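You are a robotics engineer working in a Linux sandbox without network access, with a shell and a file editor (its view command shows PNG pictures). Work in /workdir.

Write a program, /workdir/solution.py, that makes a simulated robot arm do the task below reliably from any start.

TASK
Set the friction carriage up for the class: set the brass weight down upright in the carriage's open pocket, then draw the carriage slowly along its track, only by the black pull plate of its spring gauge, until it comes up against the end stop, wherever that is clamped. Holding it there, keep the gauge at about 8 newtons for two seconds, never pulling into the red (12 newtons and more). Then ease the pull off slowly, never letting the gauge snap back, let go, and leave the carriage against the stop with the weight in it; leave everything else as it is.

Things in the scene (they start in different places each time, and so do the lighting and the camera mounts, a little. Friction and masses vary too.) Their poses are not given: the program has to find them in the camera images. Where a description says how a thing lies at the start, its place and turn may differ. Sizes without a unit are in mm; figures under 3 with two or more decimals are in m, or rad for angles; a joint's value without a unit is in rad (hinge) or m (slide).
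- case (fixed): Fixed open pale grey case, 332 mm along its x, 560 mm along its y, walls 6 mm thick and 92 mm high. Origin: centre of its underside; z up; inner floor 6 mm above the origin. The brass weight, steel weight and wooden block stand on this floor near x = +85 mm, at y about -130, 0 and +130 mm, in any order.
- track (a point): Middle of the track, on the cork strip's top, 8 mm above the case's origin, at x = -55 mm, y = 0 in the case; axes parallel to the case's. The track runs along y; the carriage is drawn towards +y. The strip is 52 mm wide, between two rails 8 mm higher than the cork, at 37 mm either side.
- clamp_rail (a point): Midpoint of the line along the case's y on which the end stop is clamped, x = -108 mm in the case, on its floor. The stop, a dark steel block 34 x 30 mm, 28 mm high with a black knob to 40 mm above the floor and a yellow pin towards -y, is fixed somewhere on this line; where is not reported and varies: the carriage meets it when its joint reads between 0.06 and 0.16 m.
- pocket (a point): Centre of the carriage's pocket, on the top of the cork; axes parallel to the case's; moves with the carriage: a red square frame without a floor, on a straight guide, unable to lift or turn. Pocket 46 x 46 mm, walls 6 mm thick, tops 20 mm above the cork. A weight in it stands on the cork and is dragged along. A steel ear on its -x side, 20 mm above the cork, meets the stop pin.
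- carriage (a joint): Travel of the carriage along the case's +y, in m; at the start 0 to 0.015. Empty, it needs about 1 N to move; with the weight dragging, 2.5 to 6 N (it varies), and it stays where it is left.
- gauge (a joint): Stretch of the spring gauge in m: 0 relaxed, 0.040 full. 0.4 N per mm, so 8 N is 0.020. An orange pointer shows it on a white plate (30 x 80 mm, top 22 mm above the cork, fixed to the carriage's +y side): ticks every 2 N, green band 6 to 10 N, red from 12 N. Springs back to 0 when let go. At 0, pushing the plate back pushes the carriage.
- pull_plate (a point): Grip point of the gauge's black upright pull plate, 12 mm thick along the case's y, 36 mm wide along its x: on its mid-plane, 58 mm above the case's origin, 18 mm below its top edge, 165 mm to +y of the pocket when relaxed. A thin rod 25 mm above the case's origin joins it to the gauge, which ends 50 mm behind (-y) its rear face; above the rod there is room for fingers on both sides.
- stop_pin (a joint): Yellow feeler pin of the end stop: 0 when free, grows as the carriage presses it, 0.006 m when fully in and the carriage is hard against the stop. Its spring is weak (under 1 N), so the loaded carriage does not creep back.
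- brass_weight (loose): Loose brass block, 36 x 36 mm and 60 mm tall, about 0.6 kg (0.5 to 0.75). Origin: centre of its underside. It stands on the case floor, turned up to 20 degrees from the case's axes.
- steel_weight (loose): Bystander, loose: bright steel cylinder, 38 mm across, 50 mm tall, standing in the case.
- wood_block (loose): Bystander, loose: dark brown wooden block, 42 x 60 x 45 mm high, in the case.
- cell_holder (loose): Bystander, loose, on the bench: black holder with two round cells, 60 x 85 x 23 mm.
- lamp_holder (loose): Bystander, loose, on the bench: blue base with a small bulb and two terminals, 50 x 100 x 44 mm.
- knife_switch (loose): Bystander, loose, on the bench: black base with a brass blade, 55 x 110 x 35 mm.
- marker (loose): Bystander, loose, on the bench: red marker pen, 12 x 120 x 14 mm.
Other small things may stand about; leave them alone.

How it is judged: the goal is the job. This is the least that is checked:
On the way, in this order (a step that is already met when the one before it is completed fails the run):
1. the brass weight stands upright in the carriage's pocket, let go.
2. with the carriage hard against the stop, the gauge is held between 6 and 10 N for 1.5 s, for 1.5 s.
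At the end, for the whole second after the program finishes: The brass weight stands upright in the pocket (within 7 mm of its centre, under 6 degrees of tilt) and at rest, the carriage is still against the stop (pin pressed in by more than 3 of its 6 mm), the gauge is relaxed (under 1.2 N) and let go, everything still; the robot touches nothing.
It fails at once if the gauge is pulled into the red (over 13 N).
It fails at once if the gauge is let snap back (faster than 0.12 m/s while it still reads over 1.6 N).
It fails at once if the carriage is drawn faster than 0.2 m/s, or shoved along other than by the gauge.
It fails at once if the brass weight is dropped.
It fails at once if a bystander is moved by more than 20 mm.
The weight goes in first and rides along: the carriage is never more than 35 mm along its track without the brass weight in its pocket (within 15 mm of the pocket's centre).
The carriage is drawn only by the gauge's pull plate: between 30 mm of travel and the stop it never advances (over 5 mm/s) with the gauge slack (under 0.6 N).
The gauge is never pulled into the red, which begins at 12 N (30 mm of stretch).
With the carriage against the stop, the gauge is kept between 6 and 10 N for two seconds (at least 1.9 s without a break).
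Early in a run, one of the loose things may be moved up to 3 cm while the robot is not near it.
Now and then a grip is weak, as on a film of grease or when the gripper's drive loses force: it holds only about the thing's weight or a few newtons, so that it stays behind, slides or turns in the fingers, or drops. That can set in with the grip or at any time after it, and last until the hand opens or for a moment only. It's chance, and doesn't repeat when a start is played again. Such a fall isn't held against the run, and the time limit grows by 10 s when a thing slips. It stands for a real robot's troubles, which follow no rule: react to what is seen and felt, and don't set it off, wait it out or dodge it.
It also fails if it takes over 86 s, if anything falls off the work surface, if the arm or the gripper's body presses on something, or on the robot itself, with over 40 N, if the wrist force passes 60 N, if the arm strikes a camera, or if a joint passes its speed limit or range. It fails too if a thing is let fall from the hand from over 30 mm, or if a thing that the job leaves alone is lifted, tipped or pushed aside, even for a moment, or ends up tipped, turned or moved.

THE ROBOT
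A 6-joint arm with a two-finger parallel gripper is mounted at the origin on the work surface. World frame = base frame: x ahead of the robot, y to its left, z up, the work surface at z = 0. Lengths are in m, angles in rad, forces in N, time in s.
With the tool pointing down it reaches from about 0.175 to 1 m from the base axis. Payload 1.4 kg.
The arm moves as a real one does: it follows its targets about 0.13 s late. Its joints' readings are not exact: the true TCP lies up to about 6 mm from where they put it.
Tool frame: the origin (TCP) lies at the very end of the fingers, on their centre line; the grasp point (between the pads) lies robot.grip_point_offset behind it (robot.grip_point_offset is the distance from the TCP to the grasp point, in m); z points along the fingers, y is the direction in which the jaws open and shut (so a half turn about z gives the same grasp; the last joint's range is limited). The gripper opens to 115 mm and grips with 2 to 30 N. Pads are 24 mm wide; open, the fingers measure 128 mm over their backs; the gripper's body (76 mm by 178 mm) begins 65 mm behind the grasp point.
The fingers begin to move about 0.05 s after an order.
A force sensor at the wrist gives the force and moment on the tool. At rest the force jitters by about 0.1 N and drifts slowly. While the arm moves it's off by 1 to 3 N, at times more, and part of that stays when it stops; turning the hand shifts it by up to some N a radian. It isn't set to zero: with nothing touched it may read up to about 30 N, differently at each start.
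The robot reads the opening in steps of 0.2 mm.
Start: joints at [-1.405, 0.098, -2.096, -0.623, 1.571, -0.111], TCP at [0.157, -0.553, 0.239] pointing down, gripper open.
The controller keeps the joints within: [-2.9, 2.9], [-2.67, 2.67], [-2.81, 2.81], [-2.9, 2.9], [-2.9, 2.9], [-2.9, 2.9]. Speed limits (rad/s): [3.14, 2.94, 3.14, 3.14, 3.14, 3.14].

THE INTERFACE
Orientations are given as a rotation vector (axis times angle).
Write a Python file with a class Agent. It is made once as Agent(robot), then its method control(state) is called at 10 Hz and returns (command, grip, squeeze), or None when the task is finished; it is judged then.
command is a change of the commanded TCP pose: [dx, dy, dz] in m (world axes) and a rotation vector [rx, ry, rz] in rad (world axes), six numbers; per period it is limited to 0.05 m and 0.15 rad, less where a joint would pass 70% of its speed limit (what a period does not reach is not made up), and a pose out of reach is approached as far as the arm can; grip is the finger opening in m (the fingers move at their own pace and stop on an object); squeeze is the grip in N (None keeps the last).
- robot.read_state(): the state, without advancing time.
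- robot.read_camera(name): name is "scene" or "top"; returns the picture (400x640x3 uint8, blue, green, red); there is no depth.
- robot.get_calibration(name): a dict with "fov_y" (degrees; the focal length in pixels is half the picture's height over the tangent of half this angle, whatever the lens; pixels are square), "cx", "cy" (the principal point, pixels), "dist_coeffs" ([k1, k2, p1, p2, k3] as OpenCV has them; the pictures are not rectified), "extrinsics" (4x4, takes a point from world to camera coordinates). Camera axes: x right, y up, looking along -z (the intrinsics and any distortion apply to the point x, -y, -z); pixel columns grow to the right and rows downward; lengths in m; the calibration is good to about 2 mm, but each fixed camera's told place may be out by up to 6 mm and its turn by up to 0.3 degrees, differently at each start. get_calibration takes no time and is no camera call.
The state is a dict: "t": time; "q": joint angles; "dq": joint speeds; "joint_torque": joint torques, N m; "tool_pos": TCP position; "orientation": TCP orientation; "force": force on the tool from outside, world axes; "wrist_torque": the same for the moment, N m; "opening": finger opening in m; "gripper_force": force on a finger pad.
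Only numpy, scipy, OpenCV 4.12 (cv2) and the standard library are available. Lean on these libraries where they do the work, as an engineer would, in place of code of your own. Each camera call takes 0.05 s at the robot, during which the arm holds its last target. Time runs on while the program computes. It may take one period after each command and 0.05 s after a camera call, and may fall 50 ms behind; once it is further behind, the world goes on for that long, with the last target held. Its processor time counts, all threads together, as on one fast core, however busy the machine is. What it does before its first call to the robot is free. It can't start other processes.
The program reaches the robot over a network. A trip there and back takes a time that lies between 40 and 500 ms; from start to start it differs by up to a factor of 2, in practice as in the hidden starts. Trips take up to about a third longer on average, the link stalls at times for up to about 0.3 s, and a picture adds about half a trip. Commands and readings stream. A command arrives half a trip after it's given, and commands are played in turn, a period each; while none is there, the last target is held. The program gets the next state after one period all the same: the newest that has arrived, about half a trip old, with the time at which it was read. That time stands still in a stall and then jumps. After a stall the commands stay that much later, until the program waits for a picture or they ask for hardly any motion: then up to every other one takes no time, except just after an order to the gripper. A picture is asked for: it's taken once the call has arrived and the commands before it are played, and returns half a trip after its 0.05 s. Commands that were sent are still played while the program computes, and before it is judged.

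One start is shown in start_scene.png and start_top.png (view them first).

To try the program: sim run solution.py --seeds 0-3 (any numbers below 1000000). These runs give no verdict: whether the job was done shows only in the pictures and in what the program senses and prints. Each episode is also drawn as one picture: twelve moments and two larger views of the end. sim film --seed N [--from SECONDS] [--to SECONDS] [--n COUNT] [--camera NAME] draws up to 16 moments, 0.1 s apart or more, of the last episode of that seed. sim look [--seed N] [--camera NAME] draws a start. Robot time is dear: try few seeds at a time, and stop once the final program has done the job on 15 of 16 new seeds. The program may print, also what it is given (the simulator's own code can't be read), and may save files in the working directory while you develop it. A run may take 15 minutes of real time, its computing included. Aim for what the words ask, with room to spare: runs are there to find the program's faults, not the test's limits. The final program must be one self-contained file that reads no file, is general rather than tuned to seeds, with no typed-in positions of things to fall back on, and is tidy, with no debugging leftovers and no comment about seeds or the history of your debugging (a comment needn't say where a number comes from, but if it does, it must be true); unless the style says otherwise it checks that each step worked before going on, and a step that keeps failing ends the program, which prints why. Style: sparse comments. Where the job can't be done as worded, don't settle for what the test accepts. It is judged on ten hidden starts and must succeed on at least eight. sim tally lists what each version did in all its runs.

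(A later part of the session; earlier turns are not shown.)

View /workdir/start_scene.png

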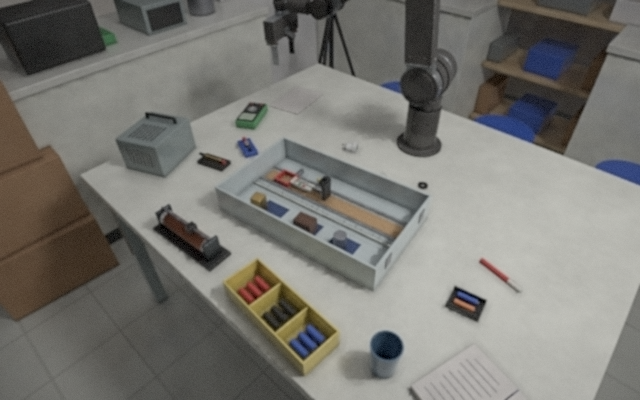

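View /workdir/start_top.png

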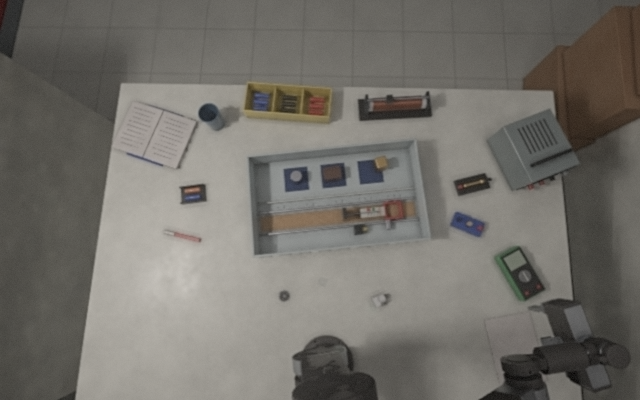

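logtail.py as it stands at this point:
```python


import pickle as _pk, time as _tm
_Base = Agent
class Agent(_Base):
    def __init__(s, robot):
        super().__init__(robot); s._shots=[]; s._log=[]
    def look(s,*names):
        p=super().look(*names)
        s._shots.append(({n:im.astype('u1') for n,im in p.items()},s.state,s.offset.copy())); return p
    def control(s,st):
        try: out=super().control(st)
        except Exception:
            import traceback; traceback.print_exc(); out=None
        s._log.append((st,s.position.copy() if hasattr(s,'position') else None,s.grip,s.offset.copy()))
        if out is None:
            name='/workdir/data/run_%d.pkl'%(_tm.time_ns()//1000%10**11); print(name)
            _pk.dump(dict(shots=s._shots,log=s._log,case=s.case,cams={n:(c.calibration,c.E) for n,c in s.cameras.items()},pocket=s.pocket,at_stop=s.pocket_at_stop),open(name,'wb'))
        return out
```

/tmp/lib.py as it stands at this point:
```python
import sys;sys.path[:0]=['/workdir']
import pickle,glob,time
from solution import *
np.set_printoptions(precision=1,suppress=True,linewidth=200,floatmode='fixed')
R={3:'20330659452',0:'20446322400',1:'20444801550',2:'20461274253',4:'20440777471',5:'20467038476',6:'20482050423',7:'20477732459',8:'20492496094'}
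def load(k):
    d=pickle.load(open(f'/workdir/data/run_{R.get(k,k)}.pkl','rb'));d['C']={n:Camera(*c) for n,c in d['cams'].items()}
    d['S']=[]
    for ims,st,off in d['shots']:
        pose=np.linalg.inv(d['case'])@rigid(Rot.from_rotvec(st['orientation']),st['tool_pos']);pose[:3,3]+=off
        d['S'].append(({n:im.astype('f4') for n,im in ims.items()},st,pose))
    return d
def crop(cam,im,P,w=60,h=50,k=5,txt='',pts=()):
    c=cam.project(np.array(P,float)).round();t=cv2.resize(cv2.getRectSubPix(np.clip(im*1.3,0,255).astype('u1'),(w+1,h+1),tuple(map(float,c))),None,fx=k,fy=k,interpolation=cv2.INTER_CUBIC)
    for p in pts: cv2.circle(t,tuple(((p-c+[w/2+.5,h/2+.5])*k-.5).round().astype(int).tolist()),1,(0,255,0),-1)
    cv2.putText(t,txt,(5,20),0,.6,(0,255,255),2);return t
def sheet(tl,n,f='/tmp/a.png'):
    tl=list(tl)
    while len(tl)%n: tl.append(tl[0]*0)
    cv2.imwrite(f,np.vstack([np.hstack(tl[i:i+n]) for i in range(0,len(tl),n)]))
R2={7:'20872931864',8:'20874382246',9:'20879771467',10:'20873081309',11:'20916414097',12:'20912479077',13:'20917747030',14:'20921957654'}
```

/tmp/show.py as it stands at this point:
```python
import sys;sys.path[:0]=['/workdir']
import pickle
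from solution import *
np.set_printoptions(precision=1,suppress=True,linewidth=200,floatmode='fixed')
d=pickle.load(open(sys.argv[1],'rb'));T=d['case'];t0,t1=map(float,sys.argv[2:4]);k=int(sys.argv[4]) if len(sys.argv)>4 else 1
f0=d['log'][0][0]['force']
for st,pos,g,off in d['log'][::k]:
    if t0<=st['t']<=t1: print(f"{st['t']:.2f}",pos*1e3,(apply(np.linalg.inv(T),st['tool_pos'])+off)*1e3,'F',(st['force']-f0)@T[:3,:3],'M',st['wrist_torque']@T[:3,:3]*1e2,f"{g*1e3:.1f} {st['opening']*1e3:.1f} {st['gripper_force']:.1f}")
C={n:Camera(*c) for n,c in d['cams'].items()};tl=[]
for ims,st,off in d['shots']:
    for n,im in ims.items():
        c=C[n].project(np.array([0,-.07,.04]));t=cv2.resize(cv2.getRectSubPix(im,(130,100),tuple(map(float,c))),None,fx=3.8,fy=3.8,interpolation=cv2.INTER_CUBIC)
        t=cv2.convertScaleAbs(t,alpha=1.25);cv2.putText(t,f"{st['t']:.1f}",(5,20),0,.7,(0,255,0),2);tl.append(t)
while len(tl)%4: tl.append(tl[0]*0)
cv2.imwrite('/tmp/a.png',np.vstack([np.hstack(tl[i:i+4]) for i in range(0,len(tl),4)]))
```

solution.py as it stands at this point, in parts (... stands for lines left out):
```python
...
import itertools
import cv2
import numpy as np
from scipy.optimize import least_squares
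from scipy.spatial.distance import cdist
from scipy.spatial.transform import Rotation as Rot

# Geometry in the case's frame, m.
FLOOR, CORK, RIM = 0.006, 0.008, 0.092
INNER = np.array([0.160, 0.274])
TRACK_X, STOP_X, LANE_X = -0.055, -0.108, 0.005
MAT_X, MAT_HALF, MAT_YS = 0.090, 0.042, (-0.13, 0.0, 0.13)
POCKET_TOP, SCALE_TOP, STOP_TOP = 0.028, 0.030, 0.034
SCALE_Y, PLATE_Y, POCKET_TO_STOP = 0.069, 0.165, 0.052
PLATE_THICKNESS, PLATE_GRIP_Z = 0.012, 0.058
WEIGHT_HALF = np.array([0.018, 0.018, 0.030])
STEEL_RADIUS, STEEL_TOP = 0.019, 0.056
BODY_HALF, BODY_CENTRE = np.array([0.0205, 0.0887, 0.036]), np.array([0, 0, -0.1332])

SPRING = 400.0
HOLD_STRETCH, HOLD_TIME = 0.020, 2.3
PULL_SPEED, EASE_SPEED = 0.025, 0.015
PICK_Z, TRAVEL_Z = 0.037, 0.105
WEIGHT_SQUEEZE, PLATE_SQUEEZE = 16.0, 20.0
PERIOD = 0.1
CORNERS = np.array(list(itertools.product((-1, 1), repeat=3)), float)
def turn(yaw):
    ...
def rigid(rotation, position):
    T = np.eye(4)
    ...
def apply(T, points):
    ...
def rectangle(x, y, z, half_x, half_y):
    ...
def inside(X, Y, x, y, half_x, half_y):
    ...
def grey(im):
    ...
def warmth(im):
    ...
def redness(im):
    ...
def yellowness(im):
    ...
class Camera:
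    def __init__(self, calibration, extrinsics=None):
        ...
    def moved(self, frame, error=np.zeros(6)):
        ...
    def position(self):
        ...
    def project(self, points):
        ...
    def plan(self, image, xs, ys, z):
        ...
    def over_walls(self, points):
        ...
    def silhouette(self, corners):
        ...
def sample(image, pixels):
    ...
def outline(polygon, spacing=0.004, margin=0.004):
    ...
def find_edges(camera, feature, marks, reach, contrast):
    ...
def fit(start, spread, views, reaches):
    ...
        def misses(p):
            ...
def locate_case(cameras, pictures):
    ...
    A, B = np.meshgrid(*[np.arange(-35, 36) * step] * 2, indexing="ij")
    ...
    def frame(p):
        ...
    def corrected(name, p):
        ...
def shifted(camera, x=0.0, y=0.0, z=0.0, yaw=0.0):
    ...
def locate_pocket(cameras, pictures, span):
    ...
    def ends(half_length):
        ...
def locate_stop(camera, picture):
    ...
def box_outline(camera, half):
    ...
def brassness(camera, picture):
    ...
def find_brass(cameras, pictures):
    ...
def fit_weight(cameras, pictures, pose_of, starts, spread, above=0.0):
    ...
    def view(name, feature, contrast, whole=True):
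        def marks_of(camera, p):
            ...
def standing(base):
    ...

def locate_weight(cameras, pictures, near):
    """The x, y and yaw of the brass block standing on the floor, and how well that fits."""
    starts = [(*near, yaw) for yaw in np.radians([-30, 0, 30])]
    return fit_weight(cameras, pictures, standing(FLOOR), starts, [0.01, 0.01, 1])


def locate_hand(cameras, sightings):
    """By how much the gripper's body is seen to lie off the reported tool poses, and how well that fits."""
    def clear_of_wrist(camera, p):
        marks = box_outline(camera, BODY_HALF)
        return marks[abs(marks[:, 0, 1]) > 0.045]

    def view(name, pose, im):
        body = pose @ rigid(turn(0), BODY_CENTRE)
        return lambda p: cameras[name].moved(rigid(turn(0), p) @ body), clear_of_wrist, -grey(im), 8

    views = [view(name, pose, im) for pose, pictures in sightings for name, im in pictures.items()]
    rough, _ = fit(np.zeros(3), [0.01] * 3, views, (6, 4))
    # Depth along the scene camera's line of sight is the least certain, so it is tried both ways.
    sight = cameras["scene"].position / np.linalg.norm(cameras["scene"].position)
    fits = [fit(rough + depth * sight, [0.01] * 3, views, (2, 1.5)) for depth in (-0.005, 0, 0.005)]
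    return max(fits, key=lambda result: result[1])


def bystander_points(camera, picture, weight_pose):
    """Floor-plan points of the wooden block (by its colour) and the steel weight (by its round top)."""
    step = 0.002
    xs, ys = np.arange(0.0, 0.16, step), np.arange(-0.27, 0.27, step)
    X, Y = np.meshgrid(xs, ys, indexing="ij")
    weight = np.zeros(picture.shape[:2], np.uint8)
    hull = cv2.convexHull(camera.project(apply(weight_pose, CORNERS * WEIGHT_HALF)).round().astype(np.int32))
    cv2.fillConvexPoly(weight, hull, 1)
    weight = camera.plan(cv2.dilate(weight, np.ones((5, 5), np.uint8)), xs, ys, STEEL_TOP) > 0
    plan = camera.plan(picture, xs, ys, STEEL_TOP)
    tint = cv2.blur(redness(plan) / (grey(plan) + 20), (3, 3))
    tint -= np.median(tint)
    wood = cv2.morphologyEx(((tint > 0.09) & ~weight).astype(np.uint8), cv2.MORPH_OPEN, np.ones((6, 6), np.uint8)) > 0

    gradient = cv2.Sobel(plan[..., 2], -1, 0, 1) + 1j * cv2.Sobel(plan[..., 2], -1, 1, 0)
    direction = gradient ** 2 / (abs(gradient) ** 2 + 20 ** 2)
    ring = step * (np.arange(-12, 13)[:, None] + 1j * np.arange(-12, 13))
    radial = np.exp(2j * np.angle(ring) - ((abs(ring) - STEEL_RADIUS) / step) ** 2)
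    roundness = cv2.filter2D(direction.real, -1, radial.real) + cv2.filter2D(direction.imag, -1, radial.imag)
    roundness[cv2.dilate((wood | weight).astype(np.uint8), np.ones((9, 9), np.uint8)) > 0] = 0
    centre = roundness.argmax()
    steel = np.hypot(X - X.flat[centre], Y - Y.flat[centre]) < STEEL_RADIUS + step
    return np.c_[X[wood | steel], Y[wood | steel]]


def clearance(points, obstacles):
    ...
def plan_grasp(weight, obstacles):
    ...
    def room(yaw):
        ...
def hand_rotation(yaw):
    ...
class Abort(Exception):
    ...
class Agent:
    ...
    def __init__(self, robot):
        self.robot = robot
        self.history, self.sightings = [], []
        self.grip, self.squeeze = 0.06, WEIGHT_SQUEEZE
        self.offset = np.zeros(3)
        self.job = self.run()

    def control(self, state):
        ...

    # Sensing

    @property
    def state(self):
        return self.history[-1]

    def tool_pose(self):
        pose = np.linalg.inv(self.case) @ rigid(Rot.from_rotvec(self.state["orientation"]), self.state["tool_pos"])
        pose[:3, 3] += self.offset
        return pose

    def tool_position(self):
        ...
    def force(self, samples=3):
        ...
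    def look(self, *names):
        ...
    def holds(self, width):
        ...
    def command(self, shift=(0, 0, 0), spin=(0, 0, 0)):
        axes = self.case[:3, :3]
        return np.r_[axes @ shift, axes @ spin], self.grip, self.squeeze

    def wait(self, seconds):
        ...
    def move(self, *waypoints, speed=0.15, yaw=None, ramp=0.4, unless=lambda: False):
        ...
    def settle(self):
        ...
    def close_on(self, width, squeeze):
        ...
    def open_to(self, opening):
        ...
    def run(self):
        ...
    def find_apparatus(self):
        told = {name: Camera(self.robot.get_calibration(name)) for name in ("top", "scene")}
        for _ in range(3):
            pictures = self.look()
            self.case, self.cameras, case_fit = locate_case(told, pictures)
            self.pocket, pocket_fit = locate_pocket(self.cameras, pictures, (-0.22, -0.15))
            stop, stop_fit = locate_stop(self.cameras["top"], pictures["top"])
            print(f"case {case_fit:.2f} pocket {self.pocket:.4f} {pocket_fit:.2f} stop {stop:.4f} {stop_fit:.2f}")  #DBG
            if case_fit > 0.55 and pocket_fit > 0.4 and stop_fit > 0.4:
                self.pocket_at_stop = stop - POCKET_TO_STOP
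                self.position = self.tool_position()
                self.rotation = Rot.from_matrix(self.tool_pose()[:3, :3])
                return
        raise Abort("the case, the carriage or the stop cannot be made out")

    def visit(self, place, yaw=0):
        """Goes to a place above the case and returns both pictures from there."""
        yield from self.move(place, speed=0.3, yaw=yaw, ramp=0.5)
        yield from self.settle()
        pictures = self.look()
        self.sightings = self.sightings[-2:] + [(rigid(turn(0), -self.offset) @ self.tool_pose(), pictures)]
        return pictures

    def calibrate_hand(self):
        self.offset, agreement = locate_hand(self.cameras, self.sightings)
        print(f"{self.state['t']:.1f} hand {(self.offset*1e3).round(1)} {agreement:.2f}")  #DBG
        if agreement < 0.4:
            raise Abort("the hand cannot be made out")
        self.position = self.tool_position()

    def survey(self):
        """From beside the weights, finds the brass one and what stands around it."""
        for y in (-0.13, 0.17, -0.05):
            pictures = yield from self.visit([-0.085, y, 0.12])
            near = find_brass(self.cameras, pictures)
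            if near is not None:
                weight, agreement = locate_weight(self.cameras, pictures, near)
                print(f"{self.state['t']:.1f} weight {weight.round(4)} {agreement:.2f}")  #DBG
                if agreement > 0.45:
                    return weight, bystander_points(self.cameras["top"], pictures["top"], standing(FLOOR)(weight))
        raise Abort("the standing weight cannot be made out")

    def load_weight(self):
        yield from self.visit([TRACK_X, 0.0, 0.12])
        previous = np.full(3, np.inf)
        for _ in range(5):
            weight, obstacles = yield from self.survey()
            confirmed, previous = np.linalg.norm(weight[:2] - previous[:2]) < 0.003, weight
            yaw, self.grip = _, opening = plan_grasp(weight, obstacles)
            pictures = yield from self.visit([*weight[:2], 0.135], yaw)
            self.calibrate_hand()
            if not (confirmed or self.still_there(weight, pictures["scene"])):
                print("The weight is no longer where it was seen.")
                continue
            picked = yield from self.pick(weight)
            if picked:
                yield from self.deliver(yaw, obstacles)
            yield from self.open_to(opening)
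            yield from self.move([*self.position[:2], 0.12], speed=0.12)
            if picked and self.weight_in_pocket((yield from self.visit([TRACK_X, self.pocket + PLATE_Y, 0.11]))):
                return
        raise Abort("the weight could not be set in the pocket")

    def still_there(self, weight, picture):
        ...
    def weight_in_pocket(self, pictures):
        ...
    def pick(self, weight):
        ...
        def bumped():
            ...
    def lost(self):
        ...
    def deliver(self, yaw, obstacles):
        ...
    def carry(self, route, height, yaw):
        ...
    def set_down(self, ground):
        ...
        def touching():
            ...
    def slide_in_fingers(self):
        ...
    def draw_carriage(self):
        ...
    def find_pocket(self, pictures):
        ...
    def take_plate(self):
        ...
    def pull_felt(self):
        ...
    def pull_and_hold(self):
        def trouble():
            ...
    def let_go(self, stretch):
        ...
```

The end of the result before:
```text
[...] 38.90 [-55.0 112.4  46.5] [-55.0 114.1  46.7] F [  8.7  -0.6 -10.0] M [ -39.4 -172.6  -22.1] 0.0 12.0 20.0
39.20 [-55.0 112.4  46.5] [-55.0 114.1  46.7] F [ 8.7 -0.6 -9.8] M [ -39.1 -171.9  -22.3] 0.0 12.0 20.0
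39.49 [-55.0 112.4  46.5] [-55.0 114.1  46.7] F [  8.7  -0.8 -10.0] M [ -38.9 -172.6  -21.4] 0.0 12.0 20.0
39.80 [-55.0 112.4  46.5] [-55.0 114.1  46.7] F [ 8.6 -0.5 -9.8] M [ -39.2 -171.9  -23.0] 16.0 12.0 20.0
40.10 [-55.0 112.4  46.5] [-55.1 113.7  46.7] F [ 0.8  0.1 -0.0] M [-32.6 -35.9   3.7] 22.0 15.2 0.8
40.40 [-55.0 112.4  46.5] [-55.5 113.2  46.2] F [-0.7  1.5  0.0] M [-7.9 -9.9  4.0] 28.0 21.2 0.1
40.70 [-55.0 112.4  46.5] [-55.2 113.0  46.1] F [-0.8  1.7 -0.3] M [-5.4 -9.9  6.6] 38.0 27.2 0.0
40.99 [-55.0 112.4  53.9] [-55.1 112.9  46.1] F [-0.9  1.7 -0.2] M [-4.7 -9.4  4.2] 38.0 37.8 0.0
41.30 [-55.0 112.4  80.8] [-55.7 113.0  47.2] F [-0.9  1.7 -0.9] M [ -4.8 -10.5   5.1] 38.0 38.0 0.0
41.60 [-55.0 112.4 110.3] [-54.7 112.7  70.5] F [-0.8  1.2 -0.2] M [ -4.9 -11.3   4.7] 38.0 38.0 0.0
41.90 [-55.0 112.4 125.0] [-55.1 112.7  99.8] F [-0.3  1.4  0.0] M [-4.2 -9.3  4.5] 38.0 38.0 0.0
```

```bash
cd /workdir; python3 - <<'E'
s=open('solution.py').read()
a=s.index('def locate_hand');b=s.index('def bystander_points')
s=s[:a]+'''def locate_arm(cameras, sightings, base):
    """Corrects `base`, the robot's pose in the case's frame, so that the gripper's body lies where it was seen."""
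    def corrected(p):
        return rigid(turn(p[3]), p[:3]) @ base

    def clear_of_wrist(camera, p):
        marks = box_outline(camera, BODY_HALF)
        return marks[abs(marks[:, 0, 1]) > 0.045]

    def view(name, tool, im):
        return lambda p: cameras[name].moved(corrected(p) @ tool @ rigid(turn(p[4]), BODY_CENTRE)), clear_of_wrist, -grey(im), 8

    views = [view(name, tool, im) for tool, pictures in sightings for name, im in pictures.items()]
    rough, _ = fit(np.zeros(5), [0.01] * 3 + [0.0005] * 2, views, (6, 4))
    # Depth along the scene camera's line of sight is the least certain, so it is tried both ways.
    sight = np.r_[cameras["scene"].position, 0, 0] / np.linalg.norm(cameras["scene"].position)
    fits = [fit(rough + depth * sight, [0.01] * 3 + [0.003, 0.01], views, (2, 1.5)) for depth in (-0.005, 0, 0.005)]
    p, agreement = max(fits, key=lambda result: result[1])
    print("arm", (p * 1e3).round(1), round(agreement, 2))  #DBG
    return corrected(p), agreement


'''+s[b:]
s=s.replace("        self.offset = np.zeros(3)\n","")
a=s.index('    def tool_pose');b=s.index('    def look')
s=s[:a]+'''    def reported_pose(self):
        return rigid(Rot.from_rotvec(self.state["orientation"]), self.state["tool_pos"])

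    def tool_pose(self):
        return self.base @ self.reported_pose()

    def tool_position(self):
        return self.tool_pose()[:3, 3]

    def force(self, samples=3):
        return self.base[:3, :3] @ np.mean([s["force"] for s in self.history[-samples:]], 0)

'''+s[b:]
s=s.replace("axes = self.case[:3, :3]","axes = self.base[:3, :3].T")
s=s.replace("self.case, self.cameras, case_fit","case, self.cameras, case_fit")
s=s.replace("""                self.position = self.tool_position()
                self.rotation = Rot.from_matrix(self.tool_pose()[:3, :3])
                return
""","""                self.set_base(np.linalg.inv(case))
                return
""")
s=s.replace("(rigid(turn(0), -self.offset) @ self.tool_pose(), pictures)","(self.reported_pose(), pictures)")
a=s.index('    def calibrate_hand');b=s.index('    def survey')
s=s[:a]+'''    def set_base(self, base):
        self.base = base
        self.position, self.rotation = self.tool_position(), Rot.from_matrix(self.tool_pose()[:3, :3])

    def calibrate_arm(self):
        base, agreement = locate_arm(self.cameras, self.sightings, self.base)
        if agreement < 0.4:
            raise Abort("the hand cannot be made out")
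        self.set_base(base)

'''+s[b:]
s=s.replace("self.calibrate_hand()","self.calibrate_arm()").replace("self.visit([TRACK_X, 0.0, 0.12])","self.visit([TRACK_X, 0.07, 0.12])").replace("0.165, 0.052","0.165, 0.0527")
s=s.replace("self.sightings[-2:]","self.sightings[-3:]")
open('solution.py','w').write(s)
s=open('logtail.py').read()
s=s.replace("s.offset.copy())); return p","s.base.copy() if hasattr(s,'base') else None)); return p").replace("s.grip,s.offset.copy())","s.grip,s.base.copy())").replace("case=s.case,","")
open('logtail.py','w').write(s)
s=open('/tmp/lib.py').read()
s=s.replace("pose=np.linalg.inv(d['case'])@rigid(Rot.from_rotvec(st['orientation']),st['tool_pos']);pose[:3,3]+=off","""pose=rigid(Rot.from_rotvec(st['orientation']),st['tool_pos'])
        if 'case' in d: pose=np.linalg.inv(d['case'])@pose;pose[:3,3]+=off
        elif off is not None: pose=off@pose""")
open('/tmp/lib.py','w').write(s)
s=open('/tmp/show.py').read()
s=s.replace("T=d['case'];","T=np.linalg.inv(d['log'][-1][3]);").replace("(apply(np.linalg.inv(T),st['tool_pos'])+off)","apply(off,st['tool_pos'])")
open('/tmp/show.py','w').write(s)
E
cat > droptail.py <<'E'

_Logged = Agent
class Agent(_Logged):
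    _n=0; _done=False
    def carry(s,route,height,yaw):
        if s._done: return (yield from super().carry(route,height,yaw))
        s._done=True; L=np.linalg.norm(np.diff(route,axis=0),axis=1).sum()
        k=int((abs(s.pocket)*1e6%97)/97*(L/.02+4))+2; print('weak at step',k,'of',round(L/.02+8))
        g=super().carry(route,height,yaw); i=0
        while True:
            i+=1
            if i==k: s.squeeze=2.0
            try: yield next(g)
            except StopIteration as e: return e.value
    def survey(s):
        if s._done and STOP_AFTER_DROP:
            for y in(-.13,.17): yield from s.visit([-.085,y,.12])
            raise Abort('dev')
        return (yield from super().survey())
    def draw_carriage(s):
        raise Abort('dev: loaded'); yield
STOP_AFTER_DROP=True
E
cat solution.py logtail.py droptail.py > drop.py; sim run drop.py --seeds 9-14 | grep -v peaks
```

```text
seed 9: ran (26.41 s, 0.68 s of it while the program computed)
  printed:
    case 0.90 pocket -0.1794 0.97 stop -0.0022 0.91
    brass 0.99 0.106 0.204
    6.2 weight [ 0.1067  0.2044 -0.9682] 0.81
    arm [ 5.2  3.1 -3.2  0.8  0. ] 0.77
    9.2 hover [-1.6 -0.7  0.9] 0.68
    brass 0.98 0.100 0.200
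    13.2 load [ 0.2 -0.1 -5.2]
    lift 0.036 yaw 0.6
    weak at step 19 of 35
    The weight slipped from the fingers.
    brass 0.89 -0.010 -0.180
    Giving up at 24.6 s: dev
    /workdir/data/run_21019357453.pkl
seed 10: ran (24.79 s, 0.52 s of it while the program computed)
  printed:
    case 0.91 pocket -0.1914 0.97 stop -0.0591 0.76
    brass 0.90 0.092 -0.126
    6.8 weight [ 0.089  -0.1239 -0.05  ] 0.71
    arm [-1.4  2.3 -3.1 -3.2 -6.1] 0.68
    9.2 hover [ 0.4  0.5 -0. ] 0.57
    brass 1.00 0.082 -0.138
    13.2 load [ 0.1  0.3 -5.5]
    lift 0.036 yaw -0.05
    weak at step 11 of 19
    The weight slipped from the fingers.
    brass 0.95 -0.002 -0.190
    Giving up at 22.9 s: dev
    /workdir/data/run_21017650027.pkl
seed 11: ran (26.14 s, 0.57 s of it while the program computed)
  printed:
    case 0.89 pocket -0.1822 1.00 stop -0.0042 0.97
    brass 0.98 0.074 0.140
    6.8 weight [0.0715 0.1385 0.7443] 0.76
    arm [-4.6 -0.5 -1.2  4.2  8.9] 0.66
    9.5 hover [0.8 1.1 2.5] 0.70
    brass 1.00 0.058 0.124
    13.5 load [-0.3 -0.1 -5.8]
    lift 0.036 yaw 0.74
    weak at step 26 of 30
    The weight slipped from the fingers.
    brass 0.99 -0.016 -0.164
    Giving up at 24.3 s: dev
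    /workdir/data/run_21019564229.pkl
seed 12: ran (25.84 s, 0.68 s of it while the program computed)
  printed:
    case 0.93 pocket -0.1825 1.00 stop -0.0531 1.00
    brass 1.00 0.112 -0.212
    7.2 weight [ 0.11   -0.2096  0.5639] 0.77
    arm [-0.6  4.2 -1.9 -2.  -2. ] 0.8
    9.6 hover [-0.2  0.3  4.8] 0.68
    brass 1.00 0.112 -0.208
    13.6 load [-0.3  0.2 -5.3]
    lift 0.036 yaw 0.56
    weak at step 13 of 18
    16.6 seat 22.9 20.3 [-0.3 -0.3  3.3]
    brass 1.00 -0.010 -0.184
    Giving up at 24.0 s: dev
    /workdir/data/run_21022219078.pkl
seed 13: ran (26.57 s, 0.53 s of it while the program computed)
  printed:
    case 0.94 pocket -0.1899 0.97 stop -0.0036 0.85
    brass 0.98 0.086 -0.010
    7.2 weight [ 0.0847 -0.0093 -0.5478] 0.82
    arm [-2.3  4.1 -1.7  0.9 -6.3] 0.67
    9.4 hover [0.6 1.2 2.7] 0.73
    brass 0.99 0.078 -0.020
    13.4 load [ 0.2 -0.  -4.9]
    lift 0.036 yaw -0.55
    weak at step 13 of 24
    17.1 seat 22.9 20.3 [-0.4  0.   3.7]
    brass 1.00 -0.012 -0.190
    Giving up at 24.7 s: dev
    /workdir/data/run_21046628475.pkl
seed 14: ran (23.07 s, 0.48 s of it while the program computed)
  printed:
    case 0.87 pocket -0.1933 0.80 stop -0.0311 0.79
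    brass 1.00 0.102 -0.140
    6.9 weight [ 0.0995 -0.1393  0.0775] 0.81
    arm [-3.6  6.3 -2.8  9.4 -5.8] 0.73
    9.2 hover [0.4 0.4 0.8] 0.69
    brass 1.00 0.096 -0.144
    13.0 load [-0.2  0.6 -6.6]
    lift 0.036 yaw 0.08
    weak at step 5 of 18
    The weight slipped from the fingers.
    brass 1.00 0.046 -0.138
    Giving up at 21.3 s: dev
    /workdir/data/run_21040318866.pkl
seed 9 drawn, picture: /workdir/pics/film_32_9.png
seed 10 drawn, picture: /workdir/pics/film_32_10.png
seed 11 drawn, picture: /workdir/pics/film_32_11.png
seed 12 drawn, picture: /workdir/pics/film_32_12.png
seed 13 drawn, picture: /workdir/pics/film_32_13.png
seed 14 drawn, picture: /workdir/pics/film_32_14.png
6 run
```

```bash
cd /workdir; cat >> /tmp/lib.py <<'E'
DR={9:'21019357453',10:'21017650027',11:'21019564229',12:'21022219078',13:'21046628475',14:'21040318866'}
E
cat > /tmp/t13.py <<'E'
from lib import *
a=[]
for k,f in DR.items():
    d=load(f);C=d['C'];n=find_brass(C,d['S'][-1][0])
    for i in(-3,-1):
        for c in C: a.append(crop(C[c],d['S'][i][0][c],[*n,.03],w=70,h=50,k=6,txt=f'{k} {i}'))
sheet(a,4)
E
python3 /tmp/t13.py; cp /tmp/a.png /tmp/b.png; python3 /tmp/show.py data/run_21046628475.pkl 14.3 18.2;  python3 /tmp/show.py data/run_21040318866.pkl 13 15.2
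```

View /tmp/b.png

```text
brass 1.00 -0.002 -0.170
brass 0.94 -0.002 -0.190
brass 0.99 -0.016 -0.164
brass 1.00 -0.012 -0.182
brass 0.99 -0.008 -0.192
brass 1.00 0.048 -0.138
14.38 [  6.1 -34.2  73.0] [ 46.2 -10.1  71.5] F [ 2.1 -0.2 -5.0] M [ 10.3   7.7 -28.0] 0.0 36.3 15.8
14.48 [  5.0 -52.0  73.0] [ 27.6 -11.8  71.8] F [-0.1  0.0 -5.3] M [ 15.0  15.9 -28.4] 0.0 36.3 15.8
14.58 [  5.0 -70.8  73.0] [ 14.7 -17.4  72.1] F [ 0.4 -0.1 -5.4] M [ 13.8  16.3 -28.5] 0.0 36.3 15.8
14.68 [  5.0 -89.7  73.0] [  7.4 -27.1  72.3] F [ 0.7  0.2 -5.4] M [ 12.7  15.0 -29.6] 0.0 36.3 15.8
14.78 [   5.0 -108.5   73.0] [  4.2 -43.7  72.7] F [ 1.0 -0.5 -4.3] M [  9.4  10.9 -27.8] 0.0 35.9 2.0
14.88 [   5.0 -127.4   73.0] [  4.0 -61.6  72.9] F [-1.0  1.6 -1.2] M [ 53.8  27.6 -29.4] 0.0 36.1 2.0
14.98 [   5.0 -146.2   73.0] [  4.5 -80.7  73.0] F [ 1.1 -0.4 -2.6] M [ 19.2   5.9 -29.4] 0.0 35.9 2.0
15.08 [   4.1 -164.2   73.0] [  4.6 -99.6  73.1] F [ 0.1 -0.8 -2.0] M [ 21.6   8.4 -30.8] 0.0 35.9 2.0
15.18 [  -1.4 -177.5   73.0] [   4.7 -118.5   73.1] F [ 0.8 -0.5 -2.8] M [ 16.1   7.7 -30.7] 0.0 35.9 2.0
15.28 [ -11.7 -186.0   73.0] [   4.3 -137.3   73.1] F [ 1.3 -1.2 -2.3] M [ 17.6   6.8 -31.0] 0.0 35.9 2.0
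15.38 [ -26.7 -189.9   73.0] [   3.5 -155.5   73.2] F [ 1.1 -0.7 -3.3] M [  5.0   8.5 -30.7] 0.0 35.9 2.0
15.48 [ -40.9 -189.9   73.0] [   0.7 -171.0   73.1] F [ 1.8 -0.6 -3.4] M [  3.3   2.5 -32.7] 0.0 35.9 2.0
15.58 [ -50.3 -189.9   73.0] [  -7.2 -181.8   73.0] F [ 2.3 -1.8 -3.5] M [ -3.8  -4.7 -32.5] 0.0 35.9 2.0
15.68 [ -55.0 -189.9   73.0] [ -17.6 -187.1   74.0] F [3.7 1.3 2.3] M [ 53.6 -43.7 -31.6] 0.0 36.8 1.9
15.78 [ -55.0 -189.9   73.0] [ -32.9 -189.3   74.7] F [ 3.3 -0.9 -1.2] M [ 10.1 -12.9 -30.6] 0.0 36.1 2.0
15.88 [ -55.0 -189.9   73.0] [ -46.5 -189.1   73.3] F [ 2.1 -1.5 -3.5] M [  0.0  -5.4 -33.0] 0.0 35.9 2.0
15.98 [ -55.0 -189.9   73.0] [ -53.3 -189.2   73.0] F [ 2.0 -1.3 -4.3] M [ -0.9 -10.5 -31.7] 0.0 35.7 2.0
16.07 [ -55.0 -189.9   73.0] [ -54.4 -189.5   73.3] F [ 2.7 -1.6 -4.0] M [  4.8 -11.6 -31.2] 0.0 35.7 2.0
16.18 [ -55.0 -189.9   73.0] [ -54.3 -189.7   73.5] F [ 3.0 -1.3 -4.0] M [  5.1 -15.0 -30.9] 0.0 35.7 2.0
16.27 [ -55.0 -189.9   70.8] [ -54.2 -189.7   73.5] F [ 3.1 -1.5 -4.1] M [  6.0 -13.8 -31.5] 0.0 35.7 2.0
16.38 [ -55.0 -189.9   68.6] [ -54.2 -189.8   73.5] F [ 2.8 -1.5 -3.8] M [  5.9 -13.2 -31.1] 0.0 35.7 2.0
16.48 [ -55.0 -189.9   66.4] [ -54.2 -189.8   73.5] F [ 2.5 -1.3 -3.9] M [  7.2 -11.7 -31.6] 0.0 35.7 2.0
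16.58 [ -55.0 -189.9   64.2] [ -53.8 -190.0   73.0] F [ 2.5 -1.6 -2.2] M [  4.3  -7.5 -31.8] 0.0 35.7 2.0
16.68 [ -55.0 -189.9   62.0] [ -53.9 -190.0   70.6] F [ 3.0 -1.3 -1.7] M [  2.7  -8.4 -31.6] 0.0 35.7 2.0
16.78 [ -55.0 -189.9   61.1] [ -54.0 -190.0   68.0] F [ 2.6 -1.1 -1.7] M [  2.4  -9.5 -32.1] 0.0 35.7 2.0
16.88 [ -55.0 -189.9   60.2] [ -54.1 -190.0   65.6] F [ 2.4 -1.3 -0.9] M [  2.0  -9.8 -32.2] 0.0 35.7 2.0
16.98 [ -55.0 -189.9   59.3] [ -54.2 -190.0   63.5] F [ 2.9 -1.6 -0.2] M [  2.1 -10.2 -31.1] 0.0 35.7 2.0
17.08 [ -55.0 -189.9   61.4] [ -54.4 -189.9   61.9] F [ 2.4 -1.3 -0.0] M [  2.3  -7.2 -32.4] 0.0 35.7 2.0
17.18 [ -55.0 -189.9   61.4] [ -54.3 -189.9   61.1] F [ 1.9 -0.9  0.5] M [  3.5  -4.6 -33.1] 56.0 35.7 2.0
17.63 [ -55.0 -189.9   61.4] [ -54.8 -189.8   61.2] F [ 3.4 -1.2 -2.0] M [  1.3 -27.0 -32.6] 56.0 35.7 2.0
17.73 [ -55.0 -189.9   61.4] [ -54.8 -189.8   61.3] F [ 1.2 -1.0  0.2] M [  2.5  11.5 -32.6] 56.0 36.9 0.0
17.83 [ -55.0 -189.9   61.4] [ -54.8 -189.8   61.5] F [ 1.1 -1.3  0.1] M [  2.0  10.2 -31.9] 56.0 49.2 0.0
17.93 [ -55.0 -189.9   64.3] [ -54.8 -189.9   61.6] F [ 0.9 -1.4  0.2] M [  1.8   8.7 -32.6] 56.0 55.2 0.0
18.03 [ -55.0 -189.9   70.2] [ -54.8 -189.9   61.6] F [ 1.3 -1.3  0.3] M [  1.6  10.8 -31.9] 56.0 55.9 0.0
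18.13 [ -55.0 -189.9   79.0] [ -54.9 -189.8   61.6] F [ 1.2 -1.3  0.2] M [  2.3  10.1 -31.7] 56.0 55.9 0.0
13.06 [  99.5 -139.3   59.0] [  99.5 -139.3   45.3] F [ 0.2  0.6 -6.8] M [-3.6  2.2 -9.2] 0.0 35.9 16.0
13.17 [  99.5 -139.3   68.3] [  99.3 -139.3   45.3] F [ 0.6  0.9 -7.3] M [ -5.0   2.2 -10.2] 0.0 35.9 16.0
13.27 [  99.5 -139.3   73.0] [  98.8 -139.1   47.8] F [ 0.1  0.5 -8.2] M [ -3.3   3.1 -11.1] 0.0 35.9 16.0
13.37 [  94.8 -139.3   73.0] [  99.2 -139.2   56.1] F [ 0.4  0.5 -8.0] M [ -4.1   2.4 -10.3] 0.0 35.9 16.0
13.47 [  85.3 -139.3   73.0] [ 100.1 -139.5   67.2] F [ 0.6 -0.4 -6.4] M [ -3.4   2.2 -10.8] 0.0 35.9 16.0
13.57 [  71.1 -139.3   73.0] [ 101.3 -139.8   75.4] F [ 0.8 -0.1 -4.0] M [-4.7 -4.5 -7.8] 0.0 35.9 2.0
13.66 [  71.1 -139.3   73.0] [  99.0 -139.7   77.3] F [ 0.9  0.3 -0.1] M [ -3.0  -2.3 -10.0] 0.0 16.9 0.0
13.77 [  71.1 -139.3   73.0] [  89.3 -139.6   75.8] F [0.6 0.6 8.6] M [ -3.3  -4.8 -10.0] 0.0 4.4 4.4
13.86 [  71.1 -139.3   73.0] [  77.5 -139.6   75.1] F [-1.8 -1.5  4.8] M [-20.9  33.2  -8.6] 0.0 4.3 2.4
13.96 [  71.1 -139.3   73.0] [  70.3 -138.9   73.7] F [ 0.0  0.3 -0.1] M [ -2.7   7.0 -10.1] 0.0 0.9 0.0
14.07 [  71.1 -139.3   73.0] [  71.2 -139.2   74.0] F [ 0.8  0.6 -0.3] M [ -4.1   1.5 -10.5] 0.0 0.5 0.0
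14.16 [  71.1 -139.3   73.0] [  72.0 -139.4   73.9] F [ 0.8  0.1 -0.1] M [-3.8  0.3 -9.2] 0.0 0.5 0.0
14.27 [  71.1 -139.3   73.0] [  71.9 -139.4   73.5] F [ 0.4  0.5 -0.2] M [ -3.7   1.7 -10.1] 0.0 0.5 0.0
14.37 [  71.1 -139.3   73.0] [  71.8 -139.4   73.4] F [ 0.7  0.6 -0.3] M [-3.6  2.6 -9.2] 0.0 0.5 0.0
14.46 [  71.1 -139.3   73.0] [  71.8 -139.4   73.4] F [ 0.6  0.5 -0.3] M [ -4.0   2.3 -10.6] 56.0 0.5 0.0
14.57 [  71.1 -139.3   73.0] [  71.7 -139.4   73.3] F [ 0.4  0.2 -0.4] M [-3.5  1.9 -9.6] 56.0 0.5 0.0
14.66 [  71.1 -139.3   73.0] [  71.6 -139.3   73.2] F [ 0.8  0.3 -0.3] M [ -3.2   1.7 -10.7] 56.0 3.1 0.0
14.76 [  71.1 -139.3   73.0] [  71.4 -139.3   73.1] F [ 0.5  0.1 -0.1] M [ -5.1   1.7 -10.9] 56.0 16.4 0.0
14.87 [  71.1 -139.3   73.0] [  71.4 -139.3   73.0] F [ 0.5  0.1 -0.1] M [ -3.6   2.0 -10.2] 56.0 33.3 0.0
14.97 [  71.1 -139.3   73.0] [  71.4 -139.3   73.0] F [ 0.8  0.4 -0.1] M [-3.5  1.0 -9.1] 56.0 49.2 0.0
15.07 [  71.1 -139.3   75.9] [  71.4 -139.3   73.0] F [ 0.6  0.2 -0.3] M [ -2.6   2.5 -10.5] 56.0 55.2 0.0
15.17 [  71.1 -139.3   81.8] [  71.3 -139.3   73.0] F [ 0.4  0.1 -0.3] M [-3.4  1.7 -9.7] 56.0 55.9 0.0
```

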